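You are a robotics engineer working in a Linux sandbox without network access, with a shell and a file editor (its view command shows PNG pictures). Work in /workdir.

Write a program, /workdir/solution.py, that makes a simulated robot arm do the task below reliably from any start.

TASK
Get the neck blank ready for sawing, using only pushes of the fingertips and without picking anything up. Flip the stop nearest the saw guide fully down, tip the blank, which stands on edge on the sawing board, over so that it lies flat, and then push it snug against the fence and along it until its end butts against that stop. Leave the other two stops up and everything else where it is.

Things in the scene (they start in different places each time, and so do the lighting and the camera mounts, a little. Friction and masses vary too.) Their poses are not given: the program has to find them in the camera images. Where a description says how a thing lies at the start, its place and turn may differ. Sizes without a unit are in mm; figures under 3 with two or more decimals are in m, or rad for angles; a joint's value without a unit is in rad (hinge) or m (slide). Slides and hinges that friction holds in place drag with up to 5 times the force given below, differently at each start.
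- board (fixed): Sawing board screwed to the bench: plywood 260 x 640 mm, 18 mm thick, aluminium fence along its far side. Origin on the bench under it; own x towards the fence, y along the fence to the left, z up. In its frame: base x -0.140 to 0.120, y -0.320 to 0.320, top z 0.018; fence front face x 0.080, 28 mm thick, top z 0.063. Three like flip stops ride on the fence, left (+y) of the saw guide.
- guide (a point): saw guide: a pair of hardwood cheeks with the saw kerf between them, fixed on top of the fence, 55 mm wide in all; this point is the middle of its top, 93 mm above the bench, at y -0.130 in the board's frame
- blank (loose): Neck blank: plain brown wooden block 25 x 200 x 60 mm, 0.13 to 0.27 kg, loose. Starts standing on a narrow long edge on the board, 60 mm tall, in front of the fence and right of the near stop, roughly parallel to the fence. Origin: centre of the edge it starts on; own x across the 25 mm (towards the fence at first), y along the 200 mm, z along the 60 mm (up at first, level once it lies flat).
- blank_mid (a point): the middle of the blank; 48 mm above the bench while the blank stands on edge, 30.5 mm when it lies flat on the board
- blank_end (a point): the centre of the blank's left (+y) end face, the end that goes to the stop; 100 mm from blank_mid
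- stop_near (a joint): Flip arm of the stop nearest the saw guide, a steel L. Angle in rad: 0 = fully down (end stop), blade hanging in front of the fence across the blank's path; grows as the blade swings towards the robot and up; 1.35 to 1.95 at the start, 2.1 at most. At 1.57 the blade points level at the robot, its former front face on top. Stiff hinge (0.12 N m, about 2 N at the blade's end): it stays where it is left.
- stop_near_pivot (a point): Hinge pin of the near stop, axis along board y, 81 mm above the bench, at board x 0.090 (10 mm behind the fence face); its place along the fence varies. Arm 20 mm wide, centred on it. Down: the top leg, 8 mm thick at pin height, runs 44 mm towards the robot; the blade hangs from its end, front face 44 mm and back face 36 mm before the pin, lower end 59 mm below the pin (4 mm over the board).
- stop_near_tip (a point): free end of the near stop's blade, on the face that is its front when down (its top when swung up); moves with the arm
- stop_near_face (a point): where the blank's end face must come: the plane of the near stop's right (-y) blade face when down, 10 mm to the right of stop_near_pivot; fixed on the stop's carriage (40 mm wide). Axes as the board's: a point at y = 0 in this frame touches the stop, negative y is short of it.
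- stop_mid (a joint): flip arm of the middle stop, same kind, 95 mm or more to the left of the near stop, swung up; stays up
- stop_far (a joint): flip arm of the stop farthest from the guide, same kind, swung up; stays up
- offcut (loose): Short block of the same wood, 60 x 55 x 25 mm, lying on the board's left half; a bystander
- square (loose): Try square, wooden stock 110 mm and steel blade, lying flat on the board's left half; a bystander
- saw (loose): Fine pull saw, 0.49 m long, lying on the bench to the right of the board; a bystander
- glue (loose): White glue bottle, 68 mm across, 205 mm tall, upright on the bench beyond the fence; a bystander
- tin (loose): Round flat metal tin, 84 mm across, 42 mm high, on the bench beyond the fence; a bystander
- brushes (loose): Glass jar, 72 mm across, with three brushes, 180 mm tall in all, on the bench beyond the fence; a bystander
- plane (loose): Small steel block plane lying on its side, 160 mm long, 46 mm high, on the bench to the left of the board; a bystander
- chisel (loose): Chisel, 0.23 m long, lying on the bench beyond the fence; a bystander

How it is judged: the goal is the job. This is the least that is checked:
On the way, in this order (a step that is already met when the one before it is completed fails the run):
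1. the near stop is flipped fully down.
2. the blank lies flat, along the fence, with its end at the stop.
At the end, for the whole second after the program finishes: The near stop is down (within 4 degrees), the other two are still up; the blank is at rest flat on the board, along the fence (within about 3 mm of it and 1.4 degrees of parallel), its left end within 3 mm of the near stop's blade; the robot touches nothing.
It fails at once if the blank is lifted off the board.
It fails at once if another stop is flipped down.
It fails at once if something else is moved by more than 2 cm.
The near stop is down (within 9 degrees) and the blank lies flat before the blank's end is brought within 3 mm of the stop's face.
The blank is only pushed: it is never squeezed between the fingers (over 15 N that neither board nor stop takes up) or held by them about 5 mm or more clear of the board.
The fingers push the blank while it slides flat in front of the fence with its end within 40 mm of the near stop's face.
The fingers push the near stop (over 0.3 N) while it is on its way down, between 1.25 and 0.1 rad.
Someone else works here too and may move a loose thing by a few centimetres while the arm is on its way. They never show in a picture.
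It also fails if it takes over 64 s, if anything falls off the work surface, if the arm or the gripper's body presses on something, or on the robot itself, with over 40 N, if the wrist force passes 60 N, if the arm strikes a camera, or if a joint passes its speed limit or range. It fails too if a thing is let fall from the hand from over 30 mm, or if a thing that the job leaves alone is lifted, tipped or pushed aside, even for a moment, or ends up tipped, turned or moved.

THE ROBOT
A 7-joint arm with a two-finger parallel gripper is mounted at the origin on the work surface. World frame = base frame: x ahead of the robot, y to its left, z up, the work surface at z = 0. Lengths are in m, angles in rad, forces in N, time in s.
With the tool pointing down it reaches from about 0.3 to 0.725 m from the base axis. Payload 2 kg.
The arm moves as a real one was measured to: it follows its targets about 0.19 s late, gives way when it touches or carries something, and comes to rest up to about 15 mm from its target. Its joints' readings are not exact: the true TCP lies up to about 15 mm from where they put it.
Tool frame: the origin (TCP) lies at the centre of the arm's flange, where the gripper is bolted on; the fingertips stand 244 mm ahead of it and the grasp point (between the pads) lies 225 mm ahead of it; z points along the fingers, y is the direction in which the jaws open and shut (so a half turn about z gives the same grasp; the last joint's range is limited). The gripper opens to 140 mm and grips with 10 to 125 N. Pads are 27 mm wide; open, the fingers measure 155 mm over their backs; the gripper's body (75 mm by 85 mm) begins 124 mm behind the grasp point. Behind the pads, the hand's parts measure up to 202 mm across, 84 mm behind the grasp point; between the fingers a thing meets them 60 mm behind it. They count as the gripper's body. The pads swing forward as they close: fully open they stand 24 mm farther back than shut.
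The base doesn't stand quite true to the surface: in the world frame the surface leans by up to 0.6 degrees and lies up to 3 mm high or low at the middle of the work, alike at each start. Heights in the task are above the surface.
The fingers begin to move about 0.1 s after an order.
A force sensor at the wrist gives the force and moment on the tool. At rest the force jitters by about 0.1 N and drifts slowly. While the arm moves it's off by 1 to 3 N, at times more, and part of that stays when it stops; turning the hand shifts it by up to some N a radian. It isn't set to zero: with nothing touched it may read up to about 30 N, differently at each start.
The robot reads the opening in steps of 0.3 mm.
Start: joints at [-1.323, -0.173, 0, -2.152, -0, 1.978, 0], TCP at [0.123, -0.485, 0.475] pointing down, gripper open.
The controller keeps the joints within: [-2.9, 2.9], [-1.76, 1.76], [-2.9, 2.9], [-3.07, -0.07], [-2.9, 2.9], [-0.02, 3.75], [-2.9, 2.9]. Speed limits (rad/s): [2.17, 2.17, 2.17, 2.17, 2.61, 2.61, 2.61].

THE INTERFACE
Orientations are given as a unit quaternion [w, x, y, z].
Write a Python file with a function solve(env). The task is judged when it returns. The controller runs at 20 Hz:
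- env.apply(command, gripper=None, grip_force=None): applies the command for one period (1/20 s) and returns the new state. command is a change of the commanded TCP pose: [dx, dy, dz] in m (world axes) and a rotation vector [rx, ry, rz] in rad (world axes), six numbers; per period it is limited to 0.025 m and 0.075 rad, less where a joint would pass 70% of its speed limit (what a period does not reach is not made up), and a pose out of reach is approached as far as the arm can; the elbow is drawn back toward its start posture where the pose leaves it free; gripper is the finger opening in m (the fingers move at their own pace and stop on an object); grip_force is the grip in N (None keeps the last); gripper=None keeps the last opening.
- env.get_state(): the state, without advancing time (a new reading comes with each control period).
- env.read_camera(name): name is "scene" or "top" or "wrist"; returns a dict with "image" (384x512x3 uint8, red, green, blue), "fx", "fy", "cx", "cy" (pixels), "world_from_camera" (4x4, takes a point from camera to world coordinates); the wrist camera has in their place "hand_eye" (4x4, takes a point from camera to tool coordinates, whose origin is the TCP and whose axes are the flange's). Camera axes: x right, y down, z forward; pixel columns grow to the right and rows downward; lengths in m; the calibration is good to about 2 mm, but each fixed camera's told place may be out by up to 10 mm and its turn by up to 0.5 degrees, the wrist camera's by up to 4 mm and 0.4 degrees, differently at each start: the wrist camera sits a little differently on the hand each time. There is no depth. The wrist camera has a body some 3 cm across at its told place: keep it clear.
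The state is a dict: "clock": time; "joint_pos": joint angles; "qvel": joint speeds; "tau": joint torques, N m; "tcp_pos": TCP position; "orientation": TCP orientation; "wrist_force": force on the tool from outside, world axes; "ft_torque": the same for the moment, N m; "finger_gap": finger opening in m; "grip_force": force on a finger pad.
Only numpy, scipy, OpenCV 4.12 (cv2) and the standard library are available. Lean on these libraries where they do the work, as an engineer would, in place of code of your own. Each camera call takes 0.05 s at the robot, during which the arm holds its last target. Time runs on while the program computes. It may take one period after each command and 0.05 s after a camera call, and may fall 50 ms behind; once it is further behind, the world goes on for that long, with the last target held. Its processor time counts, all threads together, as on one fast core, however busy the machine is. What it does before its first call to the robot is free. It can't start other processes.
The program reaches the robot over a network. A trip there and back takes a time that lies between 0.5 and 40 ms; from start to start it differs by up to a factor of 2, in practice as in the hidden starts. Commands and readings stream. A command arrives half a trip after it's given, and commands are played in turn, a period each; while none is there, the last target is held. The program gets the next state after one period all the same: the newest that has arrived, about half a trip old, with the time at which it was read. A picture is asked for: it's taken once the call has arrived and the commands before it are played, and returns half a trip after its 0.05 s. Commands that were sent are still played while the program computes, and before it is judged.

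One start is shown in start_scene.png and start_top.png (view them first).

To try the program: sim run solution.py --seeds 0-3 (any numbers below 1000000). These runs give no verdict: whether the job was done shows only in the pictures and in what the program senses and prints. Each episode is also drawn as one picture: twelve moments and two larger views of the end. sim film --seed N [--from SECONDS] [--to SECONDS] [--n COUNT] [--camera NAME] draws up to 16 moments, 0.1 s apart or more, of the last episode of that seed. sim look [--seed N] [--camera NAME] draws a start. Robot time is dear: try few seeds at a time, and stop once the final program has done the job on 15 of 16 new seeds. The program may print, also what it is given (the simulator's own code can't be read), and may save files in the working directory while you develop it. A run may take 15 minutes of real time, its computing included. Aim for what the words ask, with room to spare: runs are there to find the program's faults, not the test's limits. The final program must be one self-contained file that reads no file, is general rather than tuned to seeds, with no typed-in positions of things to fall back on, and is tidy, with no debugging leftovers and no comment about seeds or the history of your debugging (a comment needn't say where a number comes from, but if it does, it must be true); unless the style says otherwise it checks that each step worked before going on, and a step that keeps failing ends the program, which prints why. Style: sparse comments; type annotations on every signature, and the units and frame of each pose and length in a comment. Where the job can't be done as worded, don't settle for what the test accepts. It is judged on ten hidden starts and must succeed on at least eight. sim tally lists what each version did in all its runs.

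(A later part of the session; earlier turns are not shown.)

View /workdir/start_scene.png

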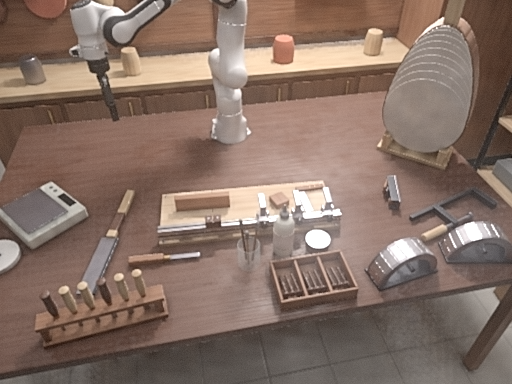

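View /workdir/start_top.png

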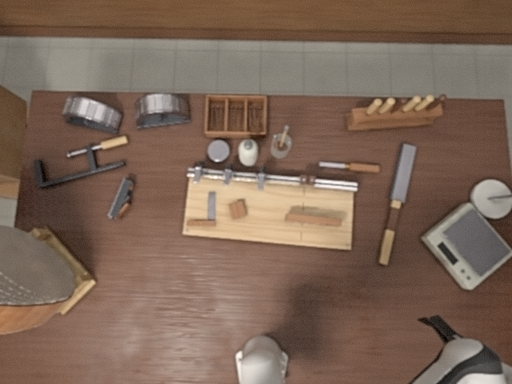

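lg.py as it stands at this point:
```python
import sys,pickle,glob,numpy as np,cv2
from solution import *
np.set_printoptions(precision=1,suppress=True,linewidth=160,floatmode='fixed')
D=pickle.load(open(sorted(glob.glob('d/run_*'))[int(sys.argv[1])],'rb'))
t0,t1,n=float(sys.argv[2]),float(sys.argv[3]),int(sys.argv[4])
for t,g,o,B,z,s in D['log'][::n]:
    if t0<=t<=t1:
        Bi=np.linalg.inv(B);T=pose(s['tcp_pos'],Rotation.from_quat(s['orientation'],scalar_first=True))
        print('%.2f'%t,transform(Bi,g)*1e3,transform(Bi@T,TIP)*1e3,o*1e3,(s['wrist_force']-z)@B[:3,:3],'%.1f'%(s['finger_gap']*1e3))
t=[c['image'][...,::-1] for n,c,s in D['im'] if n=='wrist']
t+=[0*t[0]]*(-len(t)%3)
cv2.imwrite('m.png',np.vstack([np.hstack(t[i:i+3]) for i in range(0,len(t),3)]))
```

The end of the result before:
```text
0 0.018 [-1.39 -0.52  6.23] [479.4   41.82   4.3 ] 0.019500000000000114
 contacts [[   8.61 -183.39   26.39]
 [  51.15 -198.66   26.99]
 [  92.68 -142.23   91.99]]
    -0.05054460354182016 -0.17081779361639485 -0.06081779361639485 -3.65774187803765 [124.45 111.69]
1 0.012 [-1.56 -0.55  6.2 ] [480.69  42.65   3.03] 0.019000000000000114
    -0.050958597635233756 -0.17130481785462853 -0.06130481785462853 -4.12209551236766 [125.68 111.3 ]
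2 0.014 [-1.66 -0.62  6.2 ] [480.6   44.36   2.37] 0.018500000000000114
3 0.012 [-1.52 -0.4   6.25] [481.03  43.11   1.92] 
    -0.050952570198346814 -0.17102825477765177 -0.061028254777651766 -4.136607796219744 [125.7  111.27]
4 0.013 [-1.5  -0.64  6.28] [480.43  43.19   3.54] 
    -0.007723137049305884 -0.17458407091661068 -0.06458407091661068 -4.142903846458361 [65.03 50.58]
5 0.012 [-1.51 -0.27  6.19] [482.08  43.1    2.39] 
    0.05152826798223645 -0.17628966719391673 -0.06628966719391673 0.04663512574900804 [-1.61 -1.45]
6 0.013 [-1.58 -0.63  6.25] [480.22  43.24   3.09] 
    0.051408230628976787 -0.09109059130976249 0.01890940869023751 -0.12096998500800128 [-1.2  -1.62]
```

```bash
cd /workdir; cat solution.py dbg_tail.py > dbg.py; sim run dbg.py --seeds 9-11
```

```text
seed 9: ran (30.27 s, 0.12 s of it while the program computed)
  peaks (forces smoothed over 0.04 s; joint_speed as a share of its limit): {'wrist_N': 19.58, 'joint_speed': 0.5}
  printed:
    3.4 mount [-0.4  3.1  0. ]
    3.4 board [569.7  27.8   4.1] [-1.44, -0.39, 3.56]
    4.9 board [569.7  28.4   1.5] [-1.47, -0.51, 3.56]
    4.9 stop 41.0
    8.3   contact [  85.8 -130.2   92.2] [-1.6 -0.6  3.4]
    25.2   contact [35.3 41.7 38.4] [-4.7  0.   3.1]
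    Stopped: nothing on the board has the blank's shape.
seed 10: ran (45.51 s, 0.12 s of it while the program computed)
  peaks (forces smoothed over 0.04 s; joint_speed as a share of its limit): {'wrist_N': 14.28, 'joint_speed': 0.51}
  printed:
    2.8 mount [-2.  -1.1  0. ]
    2.8 board [513.1 -10.4   2.5] [-1.61, -0.65, -5.76]
    4.3 board [513.3  -8.9  -1.2] [-1.67, -0.77, -5.76]
    4.3 stop 6.0
    7.1   contact [  85.  -130.4   94.5] [-0.2  0.2  1.4]
    15.0   contact [35.8  4.6 27.6] [-12.1   0.6  -4.1]
    18.8 blank -50.4 -158.7 yaw 7.14 flat 0 gaps [105.5 130.4] 55.4
    25.9 blank -8.7 -154.6 yaw 6.95 flat 1 gaps [46.8 71. ] 51.4
    31.8   contact [   8.3 -152.8   28.2] [-6.9  1.6  5.2]
    35.6 blank 51.5 -150.3 yaw -0.09 flat 1 gaps [-1.4 -1.7] 46.3
    41.6   contact [  43.8 -212.    28.5] [-0.8 -7.4 -1.1]
    44.1 blank 50.5 -104.3 yaw -0.15 flat 1 gaps [-0.2 -0.7] 0.3
    Done: the blank lies flat against the fence and the near stop.
seed 11: ran (54.65 s, 0.17 s of it while the program computed)
  peaks (forces smoothed over 0.04 s; joint_speed as a share of its limit): {'wrist_N': 20.45, 'joint_speed': 0.49}
  printed:
    2.5 mount [-3.3  3.5  0. ]
    2.5 board [504.3 -73.4   3.2] [-1.37, -0.64, -7.62]
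    4.0 board [504.6 -72.   -0.1] [-1.3, -0.98, -7.47]
    4.0 stop 40.5
    7.2   contact [  84.6 -130.5   94.4] [-1.4  1.3  3.7]
    24.1   contact [36.  40.9 38.1] [-3.9  0.4  3.1]
    27.8 blank -37.7 -166.7 yaw 0.84 flat 0 gaps [103.8 106.7] 97.2
    34.4 blank 4.3 -166.2 yaw 0.72 flat 1 gaps [44.5 47. ] 96.7
    40.5   contact [   9.  -167.7   27.1] [-7.8 -1.   2.3]
    43.6 blank 51.0 -167.6 yaw 0.07 flat 1 gaps [-1.1 -0.8] 98.1
    50.9   contact [  45.6 -177.    28.4] [-1.6 -7.2 -0.5]
    53.3 blank 51.1 -67.3 yaw -0.47 flat 1 gaps [-0.2 -1.9] -2.2
    Done: the blank lies flat against the fence and the near stop.
seed 9 drawn, picture: /workdir/pics/film_6_9.png
seed 10 drawn, picture: /workdir/pics/film_6_10.png
seed 11 drawn, picture: /workdir/pics/film_6_11.png
3 run
```

```bash
cd /workdir; ls d; for i in 1 2 3; do echo; python3 lg.py $i 9 26 4; cp m.png m_$i.png; done
```

View /workdir/pics/film_6_9.png

```text
ex_4679.pkl
p0.pkl
run_000.pkl4848
run_001.pkl5702
run_002.pkl5141
run_003.pkl5056

9.16 [ 71.1 -23.6 172.7] [ 88.1 -99.7 175.2] [ 0.1 -3.2 -1.3] [-0.4 -1.0  1.5] 0.0
9.36 [ 70.7  35.5 172.7] [ 85.0 -16.3 176.9] [ 0.7 -3.0 -1.1] [ 0.2  1.4 -1.3] -0.0
9.56 [ 70.7  41.0 160.7] [ 78.1  49.5 169.6] [ 2.4  0.5 -1.0] [-0.7  2.0  0.1] -0.0
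9.76 [ 70.7  41.0 160.7] [ 71.3  51.3 158.9] [ 4.1  9.4 -1.9] [-1.0  0.0  0.6] 0.0
9.96 [ 70.7  41.0 160.7] [ 69.6  35.2 158.5] [ 3.8 11.2 -3.3] [-0.0 -1.2 -0.1] 0.0
10.16 [ 70.7  41.0 160.7] [ 70.3  32.0 161.6] [ 3.6  7.4 -3.7] [-0.8 -0.4  0.6] 0.0
10.36 [ 70.7  41.0 160.7] [ 70.4  34.2 162.3] [ 3.8  3.3 -3.1] [-0.2 -0.5 -0.2] 0.0
10.56 [ 69.8  41.0 159.1] [ 69.9  38.9 162.0] [ 3.7  0.9 -2.3] [-0.1  0.7  0.1] 0.0
10.76 [ 66.3  41.0 152.8] [ 68.5  41.9 159.9] [ 3.2  0.6 -1.9] [-0.3 -0.3  0.9] 0.0
10.96 [ 62.8  41.0 146.5] [ 65.7  41.8 153.2] [ 2.7  1.0 -1.6] [0.4 0.2 0.9] 0.0
11.16 [ 58.7  41.0 140.7] [ 62.7  41.0 146.0] [ 1.8  1.2 -2.4] [-0.8 -0.2  0.5] -0.0
11.36 [ 53.6  41.0 135.6] [ 61.0  40.7 142.5] [ 1.8  1.1 -2.8] [ 0.2 -0.5  1.8] -0.0
11.56 [ 48.6  41.0 130.5] [ 60.7  40.9 142.3] [ 3.4  1.1 -1.5] [ 1.0 -0.4  4.6] -0.0
11.76 [ 43.0  41.0 125.9] [ 60.4  41.0 142.2] [7.0 1.3 0.8] [ 2.2 -0.1  6.8] -0.0
11.96 [ 37.3  41.0 121.6] [ 59.5  41.2 141.9] [11.8  1.6  8.0] [ 4.3 -0.4  9.7] -0.0
12.16 [ 32.0  41.0 116.7] [ 49.9  41.3 134.0] [16.0  2.0 16.9] [1.9 0.5 8.2] -0.0
12.36 [ 27.4  41.0 111.2] [ 37.5  41.3 118.0] [19.9  2.4 20.4] [3.0 0.6 7.9] -0.0
12.56 [ 23.6  41.0 105.0] [ 31.3  41.3 108.2] [18.4  2.4 22.4] [ 1.7  0.2 10.5] -0.0
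12.76 [20.6 41.0 98.5] [ 28.6  41.4 103.9] [16.7  2.5 23.8] [ 2.0 -0.2  9.4] -0.0
12.96 [18.3 41.0 91.7] [25.3 41.4 98.2] [15.1  2.5 25.6] [ 1.7  0.5 10.5] -0.0
13.16 [16.9 41.0 84.7] [19.7 41.1 90.6] [12.8  2.5 27.3] [-0.4 -0.0  9.9] -0.0
13.36 [16.2 41.0 77.5] [15.4 40.8 80.5] [ 8.9  2.3 27.7] [-0.8 -0.2  8.9] -0.0
13.56 [16.5 41.0 70.3] [13.0 40.5 70.3] [ 7.8  2.1 25.2] [-1.6  0.7  8.2] -0.0
13.76 [17.7 41.0 63.2] [11.5 40.3 61.7] [ 2.5  1.5 22.4] [-1.8  0.4  7.4] -0.0
13.96 [19.6 41.0 56.3] [11.5 40.1 55.6] [-2.8  0.8 18.5] [-3.3 -0.2  7.2] -0.0
14.16 [22.3 41.0 49.7] [13.7 40.1 50.3] [-7.6  0.1 14.5] [-4.3  0.0  6.9] -0.0
14.36 [25.3 41.0 44.0] [16.7 40.1 44.5] [-9.9 -0.4 11.8] [-4.6 -0.1  5.8] -0.0
14.56 [27.4 41.0 41.6] [19.9 40.1 39.2] [-12.3  -1.0   9.3] [-5.5 -0.1  5.2] -0.0
14.76 [29.6 41.0 39.2] [22.5 40.1 35.9] [-14.6  -1.5   6.7] [-7.3 -0.8  4.6] -0.0
14.96 [31.7 41.0 36.8] [24.7 40.1 33.4] [-16.8  -2.1   3.9] [-7.6 -0.6  3.6] -0.0
15.16 [34.4 41.0 35.7] [26.0 40.0 32.5] [-15.9  -2.5 -11.7] [-5.4 -0.8 -2.5] -0.0
15.36 [37.6 41.0 35.7] [26.6 40.3 34.9] [-18.8  -3.0 -13.0] [-6.8 -0.6 -3.4] 0.0
15.56 [40.8 41.0 35.7] [26.8 40.2 35.0] [-22.8  -3.6 -13.4] [-9.6 -0.8 -1.4] 0.0
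15.76 [44.0 41.0 35.7] [27.0 40.1 35.1] [-28.2  -4.4 -13.6] [-12.4  -1.3   0.0] 0.0
15.96 [47.2 41.0 35.7] [27.8 39.9 34.7] [-35.0  -5.3 -13.9] [-13.8  -0.9  -0.9] 0.0
16.16 [50.4 41.0 35.7] [31.1 39.8 31.4] [-40.0  -6.2 -14.8] [-15.4  -1.1  -2.8] 0.0
16.36 [53.6 41.0 35.7] [35.9 39.7 27.1] [-40.0  -7.3 -17.6] [-14.6  -1.8  -4.5] 0.0
16.56 [56.8 41.0 35.7] [36.4 39.7 26.9] [-40.0  -8.3 -21.7] [-16.5  -2.2  -4.8] 0.0
16.76 [60.0 41.0 35.7] [36.5 39.6 27.0] [-40.0  -9.5 -25.8] [-17.2  -2.8  -7.0] 0.0
16.96 [62.7 41.0 35.7] [36.6 39.6 27.2] [-40.0 -10.8 -29.8] [-17.3  -3.1  -8.8] 0.0
17.16 [25.3 39.6 27.2] [36.0 39.5 26.9] [-0.0 -0.0 -0.0] [-13.4  -2.7  -4.1] 0.0
17.36 [16.6 39.6 27.2] [35.8 39.6 26.7] [ 1.1  0.0 -0.2] [-10.4  -3.0  -6.2] 0.0
17.56 [16.6 39.6 27.2] [35.6 40.1 27.3] [ 7.6  0.5 -0.4] [-7.6 -2.3 -5.6] 0.0
17.76 [16.6 39.6 27.2] [35.4 41.6 30.7] [16.5  1.6  0.2] [-5.9 -1.5 -3.7] 0.0
17.96 [16.6 39.6 27.2] [35.1 43.2 36.0] [25.4  3.4  2.9] [-3.6 -0.2 -2.3] 0.0
18.16 [16.6 39.6 27.2] [34.8 43.7 39.8] [34.1  5.8  7.9] [-2.9  0.1 -1.2] 0.0
18.36 [16.6 39.6 29.4] [34.4 43.3 40.8] [40.0  8.3 14.2] [-0.3  0.3  0.6] 0.0
18.56 [16.6 39.6 60.9] [31.7 41.3 40.8] [40.0  9.4 17.4] [-0.8  0.1 -0.5] 0.0
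18.76 [ 16.6  39.6 106.3] [34.7 40.4 62.3] [40.0  9.6 18.0] [-1.1 -0.9 -2.0] 0.0
18.96 [ 16.9  39.6 121.7] [ 35.9  39.8 107.8] [40.0 10.0 18.8] [0.8 1.0 2.8] 0.0
19.16 [ 19.1  40.0 162.2] [ 34.7  39.3 134.2] [40.0 10.2 20.2] [-2.0 -1.1 -0.2] 0.0
19.36 [ 66.0  40.9 172.7] [ 38.2  39.0 163.2] [40.0 10.2 20.7] [-1.7 -0.5  1.9] 0.0
19.56 [ 70.7  41.0 160.7] [ 68.4  39.9 188.4] [40.0 10.2 22.9] [-0.1 -0.7  3.1] 0.0
19.76 [ 70.7  41.0 160.7] [ 76.9  39.7 169.0] [40.0  9.9 30.6] [ 0.8 -0.1  1.1] 0.0
19.96 [ 70.7  41.0 160.7] [ 74.7  39.5 155.2] [40.0  9.4 31.3] [-0.9 -0.0 -0.4] 0.0
20.16 [ 70.7  41.0 160.7] [ 75.9  39.6 155.9] [40.0  8.9 28.5] [ 0.3  0.1 -0.1] 0.0
20.36 [ 70.7  41.0 160.7] [ 78.5  39.8 158.8] [40.0  8.4 26.8] [-0.2  0.4  0.0] 0.0
20.56 [ 69.8  41.0 159.1] [ 79.8  39.9 160.2] [40.0  8.1 26.2] [-0.5 -0.5 -0.0] 0.0
20.76 [ 66.3  41.0 152.8] [ 79.9  39.9 160.3] [40.0  7.9 26.1] [-0.3 -0.4  0.1] 0.0
20.96 [ 62.8  41.0 146.5] [ 77.4  39.9 157.5] [40.0  7.7 27.2] [-0.2 -1.1 -0.0] 0.0
21.16 [ 58.7  41.0 140.7] [ 73.4  40.1 150.0] [40.0  8.0 17.0] [-0.6 -0.3 -0.6] 0.0
21.36 [ 53.6  41.0 135.6] [ 71.2  40.3 147.5] [40.0  7.9 18.5] [-0.2 -0.2 -0.1] 0.0
21.56 [ 48.6  41.0 130.5] [ 69.1  40.3 143.0] [40.0  8.0 21.6] [-0.6 -0.5 -0.4] 0.0
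21.76 [ 43.0  41.0 125.9] [ 64.3  40.3 134.0] [40.0  8.3 15.6] [-0.4 -0.1 -0.6] 0.0
21.96 [ 37.3  41.0 121.6] [ 58.1  40.1 132.5] [38.7  8.2 22.8] [-0.5 -0.1  0.6] 0.0
22.16 [ 32.0  41.0 116.7] [ 53.9  40.1 126.3] [35.9  8.0 31.2] [ 0.0 -0.1  0.7] 0.0
22.36 [ 27.4  41.0 111.2] [ 47.7  40.1 114.3] [40.0  8.0 31.9] [ 0.0 -0.2  0.3] 0.0
22.56 [ 23.6  41.0 105.0] [ 42.1  40.3 104.3] [39.6  7.7 35.3] [ 0.8 -0.1 -0.3] 0.0
22.76 [20.6 41.0 98.5] [37.8 40.4 96.7] [37.6  7.5 37.4] [-0.2 -0.7  0.3] 0.0
22.96 [18.3 41.0 91.7] [34.5 40.6 90.3] [37.4  7.3 39.1] [-0.2  0.4 -0.9] 0.0
23.16 [16.9 41.0 84.7] [31.2 40.7 83.0] [35.7  7.1 40.0] [-0.9 -1.1 -0.2] 0.0
23.36 [16.2 41.0 77.5] [29.9 40.9 76.1] [34.3  7.0 41.6] [ 0.1 -0.2 -0.5] 0.0
23.56 [16.5 41.0 70.3] [29.3 41.0 69.3] [39.7  7.3 37.2] [0.3 0.1 0.8] 0.0
23.76 [17.7 41.0 63.2] [29.3 41.1 62.2] [38.3  7.3 38.1] [-0.3  0.2 -0.2] 0.0
23.96 [19.6 41.0 56.3] [29.8 41.3 55.1] [36.9  7.3 39.1] [-0.2 -0.4 -0.1] 0.0
24.16 [22.3 41.0 49.7] [30.4 41.4 47.8] [35.5  7.4 40.0] [-0.8 -0.3 -0.2] 0.0
24.36 [25.3 41.0 44.0] [31.4 41.6 40.6] [40.0  8.0 36.1] [ 0.2 -0.6 -0.5] 0.0
24.56 [27.4 41.0 41.6] [31.1 41.7 37.2] [40.0  8.5 32.0] [ 0.1 -0.2 -0.3] 0.0
24.76 [29.6 41.0 39.2] [32.7 41.8 38.4] [40.0  9.0 29.2] [ 0.1 -0.1  0.3] 0.0
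24.96 [31.7 41.0 36.8] [34.6 41.8 39.8] [40.0  9.5 28.3] [-1.5  0.2  0.5] -0.0
25.16 [34.4 41.0 35.7] [35.3 41.7 38.4] [10.8  8.1 40.0] [-10.9   0.8   8.2] 0.0
25.36 [24.1 41.7 38.4] [35.6 41.5 38.3] [ 0.1 -0.0 -0.3] [-7.5 -0.4 -5.4] -0.0
25.56 [15.3 41.7 38.4] [35.5 41.4 38.3] [ 1.5 -0.0 -0.3] [-6.9 -1.3 -3.9] 0.0
25.76 [15.3 41.7 38.4] [35.2 41.4 38.2] [ 8.4  0.3 -0.4] [-4.9 -1.2 -3.2] 0.0
25.96 [15.3 41.7 38.4] [34.9 42.0 40.5] [17.7  0.8 -0.3] [-2.3 -0.5 -1.9] 0.0

9.15 [ 70.7   6.0 160.7] [ 70.2   1.4 161.4] [ 3.0  2.2 -3.5] [0.4 0.1 0.2] 0.0
9.35 [ 69.0   6.0 157.5] [ 69.8   5.3 161.4] [ 2.5  0.9 -3.1] [ 0.1 -0.0 -0.8] 0.0
9.55 [ 65.5   6.0 151.2] [ 68.4   6.6 159.6] [ 2.1  0.9 -2.7] [-0.5  0.6 -0.2] 0.0
9.75 [ 62.0   6.0 144.9] [ 65.3   6.3 153.1] [ 1.9  1.1 -2.0] [ 0.1 -0.1  0.4] 0.0
9.95 [ 57.5   6.0 139.4] [ 61.7   6.0 145.7] [ 1.2  1.3 -1.9] [-0.4  0.4 -0.1] 0.0
10.15 [ 52.4   6.0 134.3] [ 59.3   6.0 140.6] [ 1.1  1.3 -1.9] [-1.3 -0.2  4.9] -0.0
10.35 [ 47.3   6.0 129.2] [ 59.0   6.1 140.7] [ 2.5  1.2 -0.7] [0.6 0.2 4.5] -0.0
10.55 [ 41.5   6.0 124.9] [ 57.3   6.2 139.6] [5.9 0.9 1.9] [ 1.3 -0.1  5.7] -0.0
10.75 [ 35.9   6.0 120.4] [ 49.2   6.3 132.1] [9.0 0.7 6.9] [ 0.4 -1.0  7.1] -0.0
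10.95 [ 30.9   6.0 115.3] [ 40.3   6.4 120.7] [10.1  0.7 10.2] [2.5 1.3 2.6] -0.0
11.15 [ 26.4   6.0 109.7] [ 34.7   6.4 112.6] [10.1  0.9 10.9] [2.2 0.0 5.2] -0.0
11.35 [ 22.7   6.0 103.5] [ 31.9   6.5 108.9] [12.0  0.9  9.9] [1.9 0.3 5.6] -0.0
11.55 [19.9  6.0 96.9] [ 26.7   6.5 102.4] [12.4  1.1 11.1] [1.2 1.5 5.2] -0.0
11.75 [17.9  6.0 90.0] [20.4  6.3 94.5] [11.7  1.3 11.9] [0.2 0.8 4.5] -0.0
11.95 [16.7  6.0 82.9] [15.2  5.8 88.0] [ 9.5  1.6 12.2] [0.5 0.6 4.6] -0.0
12.15 [16.3  6.0 75.7] [13.2  5.6 82.6] [ 6.4  1.8 12.5] [0.7 0.7 4.6] -0.0
12.35 [16.7  6.0 68.5] [13.2  5.6 75.2] [ 3.1  2.0 12.7] [0.3 0.7 4.2] -0.0
12.55 [18.0  6.0 61.5] [14.0  5.6 66.5] [ 1.9  1.9 12.0] [-1.6  0.3  4.1] -0.0
12.75 [20.2  6.0 54.6] [14.2  5.3 58.1] [-1.2  2.1 10.7] [-0.9  0.5  4.5] -0.0
12.95 [23.2  6.0 48.1] [15.6  5.1 51.5] [-4.3  2.0  8.6] [-1.3  0.7  4.3] -0.0
13.15 [25.8  6.0 43.4] [18.3  5.1 46.1] [-6.3  1.8  7.2] [-2.9  0.9  3.4] -0.0
13.35 [28.0  6.0 41.0] [21.2  5.1 41.3] [-8.5  1.6  6.1] [-3.3  0.4  2.8] -0.0
13.55 [30.1  6.0 38.6] [23.6  5.1 38.1] [-10.5   1.4   4.8] [-3.4  0.3  3.0] -0.0
13.75 [32.2  6.0 36.2] [25.8  5.1 35.4] [-12.5   1.2   3.4] [-4.2  0.4  2.2] -0.0
13.95 [35.2  6.0 35.7] [27.6  5.1 34.0] [-13.0   0.8  -7.9] [-6.0 -0.4  0.1] -0.0
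14.15 [38.4  6.0 35.7] [27.7  5.1 34.1] [-15.5   0.7  -8.8] [-6.7 -0.5 -1.0] -0.0
14.35 [41.6  6.0 35.7] [28.2  5.0 33.9] [-19.4   0.6  -9.5] [-8.5 -0.2 -1.4] -0.0
14.55 [44.8  6.0 35.7] [30.1  4.9 32.2] [-24.4   0.6 -10.5] [-9.7 -0.8 -2.9] -0.0
14.75 [48.0  6.0 35.7] [33.2  4.8 29.4] [-29.7   0.6 -12.7] [-10.4  -0.3  -4.2] -0.0
14.95 [51.2  6.0 35.7] [35.7  4.7 27.6] [-34.9   0.6 -16.1] [-11.9  -0.7  -5.8] -0.0
15.15 [27.6  4.6 27.6] [35.3  4.5 27.3] [ 0.0 -0.0  0.0] [-10.3  -0.6   1.2] -0.0
15.35 [15.8  4.6 27.6] [35.1  4.6 27.2] [ 0.5 -0.1 -0.1] [-7.0 -0.7 -1.1] -0.0
15.55 [15.8  4.6 27.6] [34.8  4.8 27.2] [ 5.5 -0.6 -0.3] [-3.5 -0.7 -3.2] -0.0
15.75 [15.8  4.6 27.6] [34.5  5.8 29.3] [14.1 -1.2 -0.2] [-2.3 -0.7 -1.4] 0.0
15.95 [15.8  4.6 27.6] [34.2  7.3 34.1] [23.1 -1.3  1.4] [-0.2  0.3 -0.1] 0.0
16.15 [15.8  4.6 27.6] [30.9  7.6 37.0] [31.7 -0.7  5.3] [0.9 0.2 0.6] 0.0
16.35 [15.8  4.6 27.6] [22.6  6.0 33.7] [37.6 -0.1  9.4] [ 0.0 -0.2  0.3] -0.0
16.55 [15.8  4.6 50.1] [15.7  4.7 30.2] [39.2  0.1 11.0] [-0.4  0.4 -0.6] 0.0
16.75 [15.8  4.6 97.7] [19.2  4.8 46.7] [39.2  0.1 11.1] [ 0.3  0.1 -0.8] 0.0
16.95 [ 16.0   4.3 117.2] [19.8  4.1 90.8] [39.8 -0.0 10.4] [-0.1 -0.3 -0.5] -0.0
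17.15 [ 18.4  -0.5 148.3] [ 18.1   3.0 123.5] [40.0 -0.3 10.5] [-1.4  0.7  1.2] 0.0
17.35 [ 23.2 -10.3 211.6] [ 13.3  -2.9 149.8] [39.9 -0.4 10.9] [-1.0  0.2 -0.5] 0.0
17.55 [ 28.1 -20.1 274.6] [ 16.1 -13.8 211.1] [39.7 -0.5 11.0] [ 1.6  2.1 -1.5] 0.0
17.75 [ 30.0 -24.0 300.0] [ 19.0 -24.4 281.9] [38.7 -1.0 12.1] [-0.5 -1.5  4.3] 0.0
17.95 [ 30.0 -24.0 300.0] [ 25.8 -27.3 309.1] [35.0 -2.8 18.4] [ 0.3 -0.6  2.4] -0.0
18.15 [ 30.0 -24.0 300.0] [ 28.5 -26.9 297.2] [33.8 -4.3 21.6] [ 0.4  0.1 -0.7] 0.0
18.35 [ 30.0 -24.0 300.0] [ 28.9 -26.1 289.9] [32.9 -5.5 18.4] [-0.0  0.5 -0.4] -0.0
18.55 [ 30.0 -24.0 300.0] [ 32.2 -24.5 294.0] [32.8 -6.2 14.1] [-0.6 -0.2 -0.5] -0.0
18.75 [ 30.0 -24.0 300.0] [ 34.7 -23.5 298.6] [34.4 -6.4 12.1] [-0.3  0.5 -0.4] 0.0
19.01 [ 19.5 -36.0 284.1] [ 34.5 -23.4 299.8] [36.0 -6.3 11.9] [ 0.2 -0.0  1.0] -0.0
19.21 [ -7.5 -67.0 243.2] [ 24.1 -32.6 286.5] [36.4 -6.3 12.0] [-0.0  0.5  1.1] -0.0
19.41 [ -40.1 -104.3  193.8] [  2.8 -63.9 245.8] [36.6 -6.2 12.0] [0.7 0.3 2.5] -0.0
19.61 [ -72.1 -141.1  145.2] [ -30.7 -103.4  193.3] [36.9 -6.3 11.9] [-0.8 -1.4 -0.2] 0.0
19.81 [ -90.9 -162.6  116.7] [ -66.8 -139.5  144.6] [37.2 -6.5 11.6] [-0.7 -0.5  2.6] 0.0
20.01 [ -92.0 -163.9  115.0] [ -91.6 -156.9  116.4] [37.1 -6.4  9.8] [-1.6 -3.7 -1.0] 0.0
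20.21 [ -92.0 -163.9  115.0] [ -94.2 -156.8  116.3] [35.8 -3.8  8.9] [-0.3 -0.1  0.9] 0.0
20.41 [ -92.0 -163.9  115.0] [ -92.9 -157.4  119.2] [35.4 -0.4 10.2] [0.2 0.1 0.6] 0.0
20.61 [ -92.0 -163.9  115.0] [ -93.5 -161.1  119.4] [35.2  2.2 12.2] [ 0.4 -0.6  1.0] 0.0
20.81 [ -92.0 -163.9  115.0] [ -93.4 -164.4  119.7] [34.5  2.9 14.4] [ 0.2 -0.6  0.2] 0.0
21.01 [ -92.0 -163.9  105.8] [ -92.6 -165.6  119.4] [34.0  2.5 16.4] [-0.0  0.3  0.9] 0.0
21.21 [ -92.0 -163.9   91.8] [ -91.5 -166.0  109.8] [33.9  1.9 17.6] [ 0.1 -0.6  1.1] 0.0
21.41 [ -92.0 -163.9   77.8] [ -92.3 -166.1   93.2] [34.0  1.2 18.3] [-0.7  0.7  1.0] 0.0
21.61 [ -92.0 -163.9   63.8] [ -92.7 -166.4   77.8] [33.7  0.5 18.2] [-0.9  1.3  0.3] -0.0
21.81 [ -92.0 -163.9   61.0] [ -93.0 -166.3   64.7] [33.4 -0.5 17.8] [ 0.1  0.3 -1.1] 0.0
22.01 [ -92.0 -163.9   61.0] [ -93.5 -165.5   60.1] [32.6 -1.5 17.5] [ 0.3 -0.0 -0.0] 0.0
22.21 [ -88.6 -163.5   61.6] [ -93.0 -164.4   60.1] [32.0 -2.0 17.0] [-0.0  0.0 -0.1] 0.0
22.41 [ -81.8 -162.6   62.7] [ -91.3 -162.7   60.8] [31.5 -1.9 16.7] [-0.3  0.5  0.1] 0.0
22.61 [ -75.3 -161.8   65.2] [ -84.4 -161.5   63.7] [30.4 -1.4 16.6] [-0.9  0.2 -0.3] -0.0
22.81 [ -69.0 -161.0   68.1] [ -75.3 -161.6   66.1] [30.0 -1.0 17.2] [-1.3  0.9  0.4] -0.0
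23.01 [ -62.7 -160.2   71.0] [ -67.5 -161.6   67.7] [30.5 -1.1 17.4] [-0.6  0.9  0.9] -0.0
23.21 [ -56.1 -159.4   73.0] [ -59.5 -161.3   69.7] [31.6 -1.5 17.2] [-0.2  0.4 -0.0] -0.0
23.41 [ -49.2 -158.5   73.0] [ -52.2 -160.9   71.6] [33.3 -2.2 16.7] [-0.5  0.2  0.3] 0.0
23.61 [ -42.2 -157.7   73.0] [ -46.9 -159.7   72.2] [34.9 -2.9 16.2] [0.5 0.2 0.4] 0.0
23.81 [ -40.4 -157.4   73.0] [ -41.9 -158.3   72.5] [35.9 -3.4 15.9] [-0.0  0.6 -0.3] 0.0
24.01 [ -40.4 -157.5   79.7] [ -40.2 -157.9   72.2] [36.1 -3.7 15.7] [-0.1  0.4 -0.1] 0.0
24.21 [ -40.5 -157.9  111.6] [ -40.7 -158.1   76.6] [36.1 -3.7 15.5] [-0.8  0.7 -0.9] 0.0
24.41 [ -36.5 -150.4  125.4] [ -37.1 -159.1  101.0] [36.3 -4.0 13.9] [ 0.1 -1.0  1.2] 0.0
24.61 [ -21.9 -122.7  163.8] [ -33.2 -151.7  124.3] [36.7 -4.2 13.4] [-0.2  0.2  1.1] 0.0
24.81 [ -1.3 -83.4 217.9] [ -21.4 -125.1  160.9] [36.8 -4.2 13.4] [ 0.1 -1.0 -0.6] 0.0
25.01 [ 18.8 -45.3 270.6] [ -1.0 -83.8 217.3] [36.9 -4.2 13.4] [-0.4  0.6  0.5] 0.0
25.21 [ 29.7 -24.6 299.2] [ 14.6 -45.3 274.2] [36.9 -3.9 13.9] [-3.7  1.5  0.9] -0.0
25.41 [ 30.0 -24.0 300.0] [ 25.7 -25.4 303.5] [35.8 -2.6 17.5] [-0.2  1.3  1.6] -0.0
25.61 [ 30.0 -24.0 300.0] [ 29.6 -25.4 298.5] [35.1 -2.3 19.8] [ 0.5  0.0 -0.2] 0.0
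25.81 [ 30.0 -24.0 300.0] [ 29.6 -27.1 292.2] [34.8 -3.4 17.7] [-0.3  0.0 -0.3] 0.0

9.12 [ 70.7  40.5 160.7] [ 69.9  33.0 161.2] [ 3.3  3.7 -3.6] [-0.7 -0.9  0.4] 0.0
9.32 [ 70.7  40.5 160.7] [ 69.6  37.6 161.3] [ 2.5  1.0 -3.3] [-0.3  1.1  0.3] 0.0
9.53 [ 69.0  40.5 157.5] [ 69.4  40.5 161.3] [ 1.9  0.4 -3.0] [ 0.0 -0.4 -0.5] 0.0
9.72 [ 65.5  40.5 151.2] [ 68.5  40.9 159.6] [ 1.4  0.6 -2.6] [ 0.2 -0.0  0.4] 0.0
9.93 [ 62.0  40.5 144.9] [ 65.6  40.6 153.1] [ 1.3  0.7 -1.8] [-0.5 -1.0  0.7] 0.0
10.12 [ 57.5  40.5 139.4] [ 62.0  40.5 145.7] [ 0.7  0.8 -1.7] [0.3 0.3 0.5] 0.0
10.32 [ 52.4  40.5 134.3] [ 58.5  40.6 139.1] [ 0.7  0.8 -1.7] [ 0.5 -0.3 -0.2] 0.0
10.53 [ 47.3  40.5 129.2] [ 54.6  40.8 132.7] [ 1.2  0.8 -2.3] [ 1.2  0.5 -0.4] 0.0
10.72 [ 41.5  40.5 124.9] [ 49.7  40.7 127.5] [ 1.5  0.9 -3.5] [ 0.3 -0.8 -0.8] 0.0
10.93 [ 35.9  40.5 120.4] [ 43.7  40.4 124.2] [ 2.8  0.7 -3.9] [ 0.2 -0.5 -0.1] 0.0
11.12 [ 30.9  40.5 115.3] [ 36.9  40.3 120.6] [ 3.9  0.5 -3.7] [ 0.0 -0.5 -0.3] 0.0
11.32 [ 26.4  40.5 109.7] [ 31.0  40.3 115.7] [ 4.4  0.4 -3.2] [-1.1 -0.9  6.8] 0.0
11.53 [ 22.7  40.5 103.5] [ 30.3  40.3 115.6] [ 4.9  0.2 -2.3] [ 0.6 -0.7  4.6] -0.0
11.72 [19.9 40.5 96.9] [ 29.8  40.5 114.8] [ 7.1 -0.1  1.7] [ 1.0 -0.5  7.4] -0.0
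11.93 [17.9 40.5 90.0] [ 25.7  40.6 108.1] [ 9.4 -0.4  7.6] [-1.2 -0.2  8.3] -0.0
12.12 [16.7 40.5 82.9] [21.2 40.7 98.5] [ 9.8 -0.4 13.1] [1.4 0.2 8.5] -0.0
12.32 [16.3 40.5 75.7] [18.1 40.8 87.6] [ 8.5 -0.1 17.3] [ 0.9 -0.4  6.6] -0.0
12.53 [16.7 40.5 68.5] [15.9 40.8 75.4] [ 6.2  0.3 19.4] [-1.4 -1.2  7.2] -0.0
12.72 [18.0 40.5 61.5] [14.1 40.7 64.0] [ 5.6  0.5 18.2] [-1.4 -0.5  5.7] -0.0
12.93 [20.2 40.5 54.6] [13.4 40.4 54.8] [ 1.6  1.1 16.2] [-2.3  0.0  5.5] -0.0
13.12 [23.2 40.5 48.1] [13.9 40.2 48.4] [-2.7  1.6 12.9] [-2.8  0.1  5.7] -0.0
13.32 [25.8 40.5 43.4] [16.5 40.2 43.5] [-5.3  1.8 10.3] [-3.0  0.1  4.5] -0.0
13.53 [28.0 40.5 41.0] [19.3 40.2 39.1] [-8.3  2.1  8.1] [-4.5 -0.7  4.6] -0.0
13.72 [30.1 40.5 38.6] [21.7 40.2 36.0] [-11.2   2.3   5.8] [-5.3 -0.5  3.4] -0.0
13.93 [32.2 40.5 36.2] [24.1 40.2 33.3] [-14.0   2.5   3.3] [-6.0 -0.2  2.3] -0.0
14.12 [35.2 40.5 35.7] [25.6 40.1 32.5] [-14.6   2.4 -10.1] [-5.6 -0.4 -3.0] -0.0
14.32 [38.4 40.5 35.7] [25.8 40.1 33.0] [-18.0   2.7 -11.6] [-7.5 -0.4 -2.5] -0.0
14.53 [41.6 40.5 35.7] [26.1 39.9 33.1] [-22.8   3.1 -12.8] [-9.7 -0.9 -1.3] -0.0
14.72 [44.8 40.5 35.7] [26.6 39.8 32.9] [-28.9   3.6 -14.0] [-11.8  -0.2  -1.8] -0.0
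14.93 [48.0 40.5 35.7] [29.1 39.6 30.7] [-36.0   4.2 -15.6] [-12.5  -0.4  -3.1] -0.0
15.12 [51.2 40.5 35.7] [33.0 39.5 27.2] [-40.0   4.7 -18.5] [-13.6  -1.0  -5.7] -0.0
15.32 [54.4 40.5 35.7] [36.4 39.4 24.4] [-40.0   5.2 -23.0] [-13.8  -0.7  -8.3] -0.0
15.53 [57.6 40.5 35.7] [36.8 39.3 24.3] [-40.0   5.6 -28.4] [-14.4  -0.1 -10.7] -0.0
15.72 [60.8 40.5 35.7] [36.9 39.2 24.5] [-40.0   6.1 -33.7] [-14.0  -0.3 -12.2] -0.0
15.93 [34.8 39.0 25.4] [37.0 38.9 25.9] [0.0 0.0 0.0] [-15.1  -0.6 -13.1] -0.0
16.12 [22.8 39.0 25.4] [36.4 38.9 26.0] [-0.1 -0.0  0.3] [-9.9 -0.2 -8.4] -0.0
16.32 [17.0 39.0 25.4] [36.1 39.0 27.0] [ 2.1 -0.4  0.6] [-7.2 -0.5 -6.8] -0.0
16.52 [17.0 39.0 25.4] [35.9 39.0 32.2] [ 9.6 -1.4  2.2] [-6.3 -1.1 -4.9] -0.0
16.73 [17.0 39.0 25.4] [35.6 39.1 36.0] [18.5 -2.5  6.3] [-5.2 -0.5 -3.7] -0.0
16.93 [17.0 39.0 25.4] [35.3 39.4 37.6] [27.3 -3.6 11.7] [-2.6 -0.1 -2.1] -0.0
17.12 [17.0 39.0 25.4] [35.0 39.6 37.9] [36.0 -4.5 17.7] [-0.4 -0.8 -0.9] 0.0
17.32 [17.0 39.0 32.1] [32.9 39.9 36.7] [40.0 -5.3 23.4] [-0.4 -0.8  0.2] -0.0
17.52 [17.0 39.0 71.6] [31.5 40.3 40.0] [40.0 -5.4 25.0] [ 1.6  0.1 -1.8] -0.0
17.73 [ 17.0  39.0 111.8] [33.7 40.3 71.2] [40.0 -5.5 25.5] [ 0.4 -1.8 -0.9] -0.0
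17.93 [ 17.5  39.3 128.5] [ 35.4  40.0 115.7] [40.0 -5.8 26.7] [-0.9 -0.1  3.2] -0.0
18.12 [ 24.3  40.3 172.7] [ 32.4  40.0 137.7] [40.0 -5.9 27.7] [-1.2 -1.2 -1.4] -0.0
18.32 [ 70.7  40.5 169.0] [ 44.3  41.0 172.3] [40.0 -6.0 28.1] [-1.1  0.3  0.9] -0.0
18.52 [ 70.7  40.5 160.7] [ 73.0  41.3 183.5] [40.0 -6.2 31.9] [ 1.0 -1.2  1.0] -0.0
18.73 [ 70.7  40.5 160.7] [ 74.0  40.9 162.3] [40.0 -6.2 37.1] [ 0.1 -0.4 -0.7] -0.0
18.93 [ 70.7  40.5 160.7] [ 72.9  40.9 155.0] [40.0 -6.2 35.9] [ 0.2 -0.3 -0.2] -0.0
19.12 [ 70.7  40.5 160.7] [ 75.1  41.1 157.2] [40.0 -6.2 33.5] [-0.4 -0.6  0.2] -0.0
19.32 [ 70.7  40.5 160.7] [ 77.1  41.2 159.3] [40.0 -6.2 32.3] [0.4 0.0 0.1] -0.0
19.52 [ 69.0  40.5 157.5] [ 77.9  41.3 160.1] [40.0 -6.3 31.8] [-0.1  0.0  0.3] -0.0
19.73 [ 65.5  40.5 151.2] [ 77.7  41.3 160.0] [40.0 -6.3 31.8] [ 0.1 -0.3  0.3] -0.0
19.93 [ 62.0  40.5 144.9] [ 74.1  41.1 155.6] [40.0 -6.5 33.1] [ 0.0 -1.2  0.6] -0.0
20.12 [ 57.5  40.5 139.4] [ 69.3  41.2 148.5] [40.0 -7.7 22.5] [-0.1 -0.2 -0.8] 0.0
20.32 [ 52.4  40.5 134.3] [ 68.2  42.5 147.5] [40.0 -7.7 24.5] [-0.1 -0.1  0.4] -0.0
20.52 [ 47.3  40.5 129.2] [ 64.9  42.6 141.3] [40.0 -7.4 27.8] [-0.2 -0.4  0.1] -0.0
20.73 [ 41.5  40.5 124.9] [ 58.6  42.3 132.7] [40.0 -7.9 21.4] [-1.2 -0.1 -1.7] -0.0
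20.93 [ 35.9  40.5 120.4] [ 54.4  42.6 132.8] [38.7 -7.3 29.1] [-0.7 -0.2  1.0] -0.0
21.12 [ 30.9  40.5 115.3] [ 49.4  42.4 123.3] [36.5 -6.5 37.4] [0.1 0.2 0.1] -0.0
21.32 [ 26.4  40.5 109.7] [ 43.1  42.0 112.0] [34.2 -5.7 42.9] [ 0.7 -0.7 -0.6] -0.0
21.52 [ 22.7  40.5 103.5] [ 38.4  41.7 103.8] [39.1 -5.8 38.2] [-0.3 -0.3  0.2] -0.0
21.73 [19.9 40.5 96.9] [35.3 41.6 98.1] [37.9 -5.2 38.7] [-0.7 -0.1  0.1] -0.0
21.93 [17.9 40.5 90.0] [32.7 41.4 92.4] [37.2 -4.6 38.9] [-0.1  0.7  0.5] -0.0
22.12 [16.7 40.5 82.9] [29.9 41.1 86.4] [36.5 -4.2 39.5] [-0.9 -0.7  0.5] -0.0
22.32 [16.3 40.5 75.7] [27.8 40.8 79.3] [35.3 -3.9 40.0] [-0.7 -0.2  0.1] -0.0
22.52 [16.7 40.5 68.5] [27.6 40.7 72.1] [34.1 -3.6 43.6] [ 0.2 -0.1 -0.7] -0.0
22.73 [18.0 40.5 61.5] [28.2 40.7 64.9] [38.8 -4.2 38.7] [-0.2 -0.3 -0.6] -0.0
22.93 [20.2 40.5 54.6] [29.3 40.7 57.9] [37.6 -3.9 39.2] [ 0.4 -0.8  0.3] -0.0
23.12 [23.2 40.5 48.1] [30.3 40.7 51.0] [36.2 -3.7 39.6] [0.3 0.2 0.0] -0.0
23.32 [25.8 40.5 43.4] [30.8 40.5 44.0] [40.0 -4.2 37.6] [ 0.0 -0.2 -0.3] 0.0
23.52 [28.0 40.5 41.0] [30.7 40.5 41.0] [40.0 -4.6 35.8] [-0.4  0.2 -0.4] -0.0
23.73 [30.1 40.5 38.6] [31.2 40.5 40.8] [40.0 -4.9 34.9] [-0.2  0.2  0.1] -0.0
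23.93 [32.2 40.5 36.2] [32.5 40.7 39.9] [40.0 -5.0 35.0] [-0.7 -0.1  0.0] -0.0
24.12 [33.8 40.9 38.1] [36.0 40.9 37.2] [0.0 0.0 0.0] [-12.7  -0.3  10.0] 0.0
24.32 [21.8 40.9 38.1] [35.9 40.6 41.2] [ 0.0 -0.1  0.2] [-6.8  0.0 -5.0] -0.0
24.52 [16.0 40.9 38.1] [35.7 40.6 41.4] [ 2.5 -0.5  1.4] [-5.3 -0.1 -3.7] -0.0
24.73 [16.0 40.9 38.1] [35.5 40.6 42.9] [10.2 -1.7  3.2] [-4.4 -0.7 -2.4] -0.0
24.93 [16.0 40.9 38.1] [35.1 40.8 48.0] [19.3 -3.1  6.3] [-1.2 -0.6 -0.7] 0.0
25.12 [16.0 40.9 38.1] [33.0 41.3 51.0] [28.2 -4.3 11.9] [ 0.1 -0.7  0.2] -0.0
25.32 [16.0 40.9 38.1] [24.6 41.3 46.2] [34.9 -5.0 17.4] [-0.8 -1.2 -0.0] -0.0
25.52 [16.0 40.9 44.8] [17.0 41.1 40.0] [37.4 -5.2 20.0] [-0.9 -1.0  0.4] -0.0
25.73 [16.0 40.9 84.3] [17.7 41.2 45.1] [37.5 -5.1 20.3] [ 0.4  1.1 -0.9] -0.0
25.93 [ 16.0  40.9 115.0] [19.0 41.1 77.8] [37.7 -5.1 20.1] [-0.4  0.1 -1.0] -0.0
```

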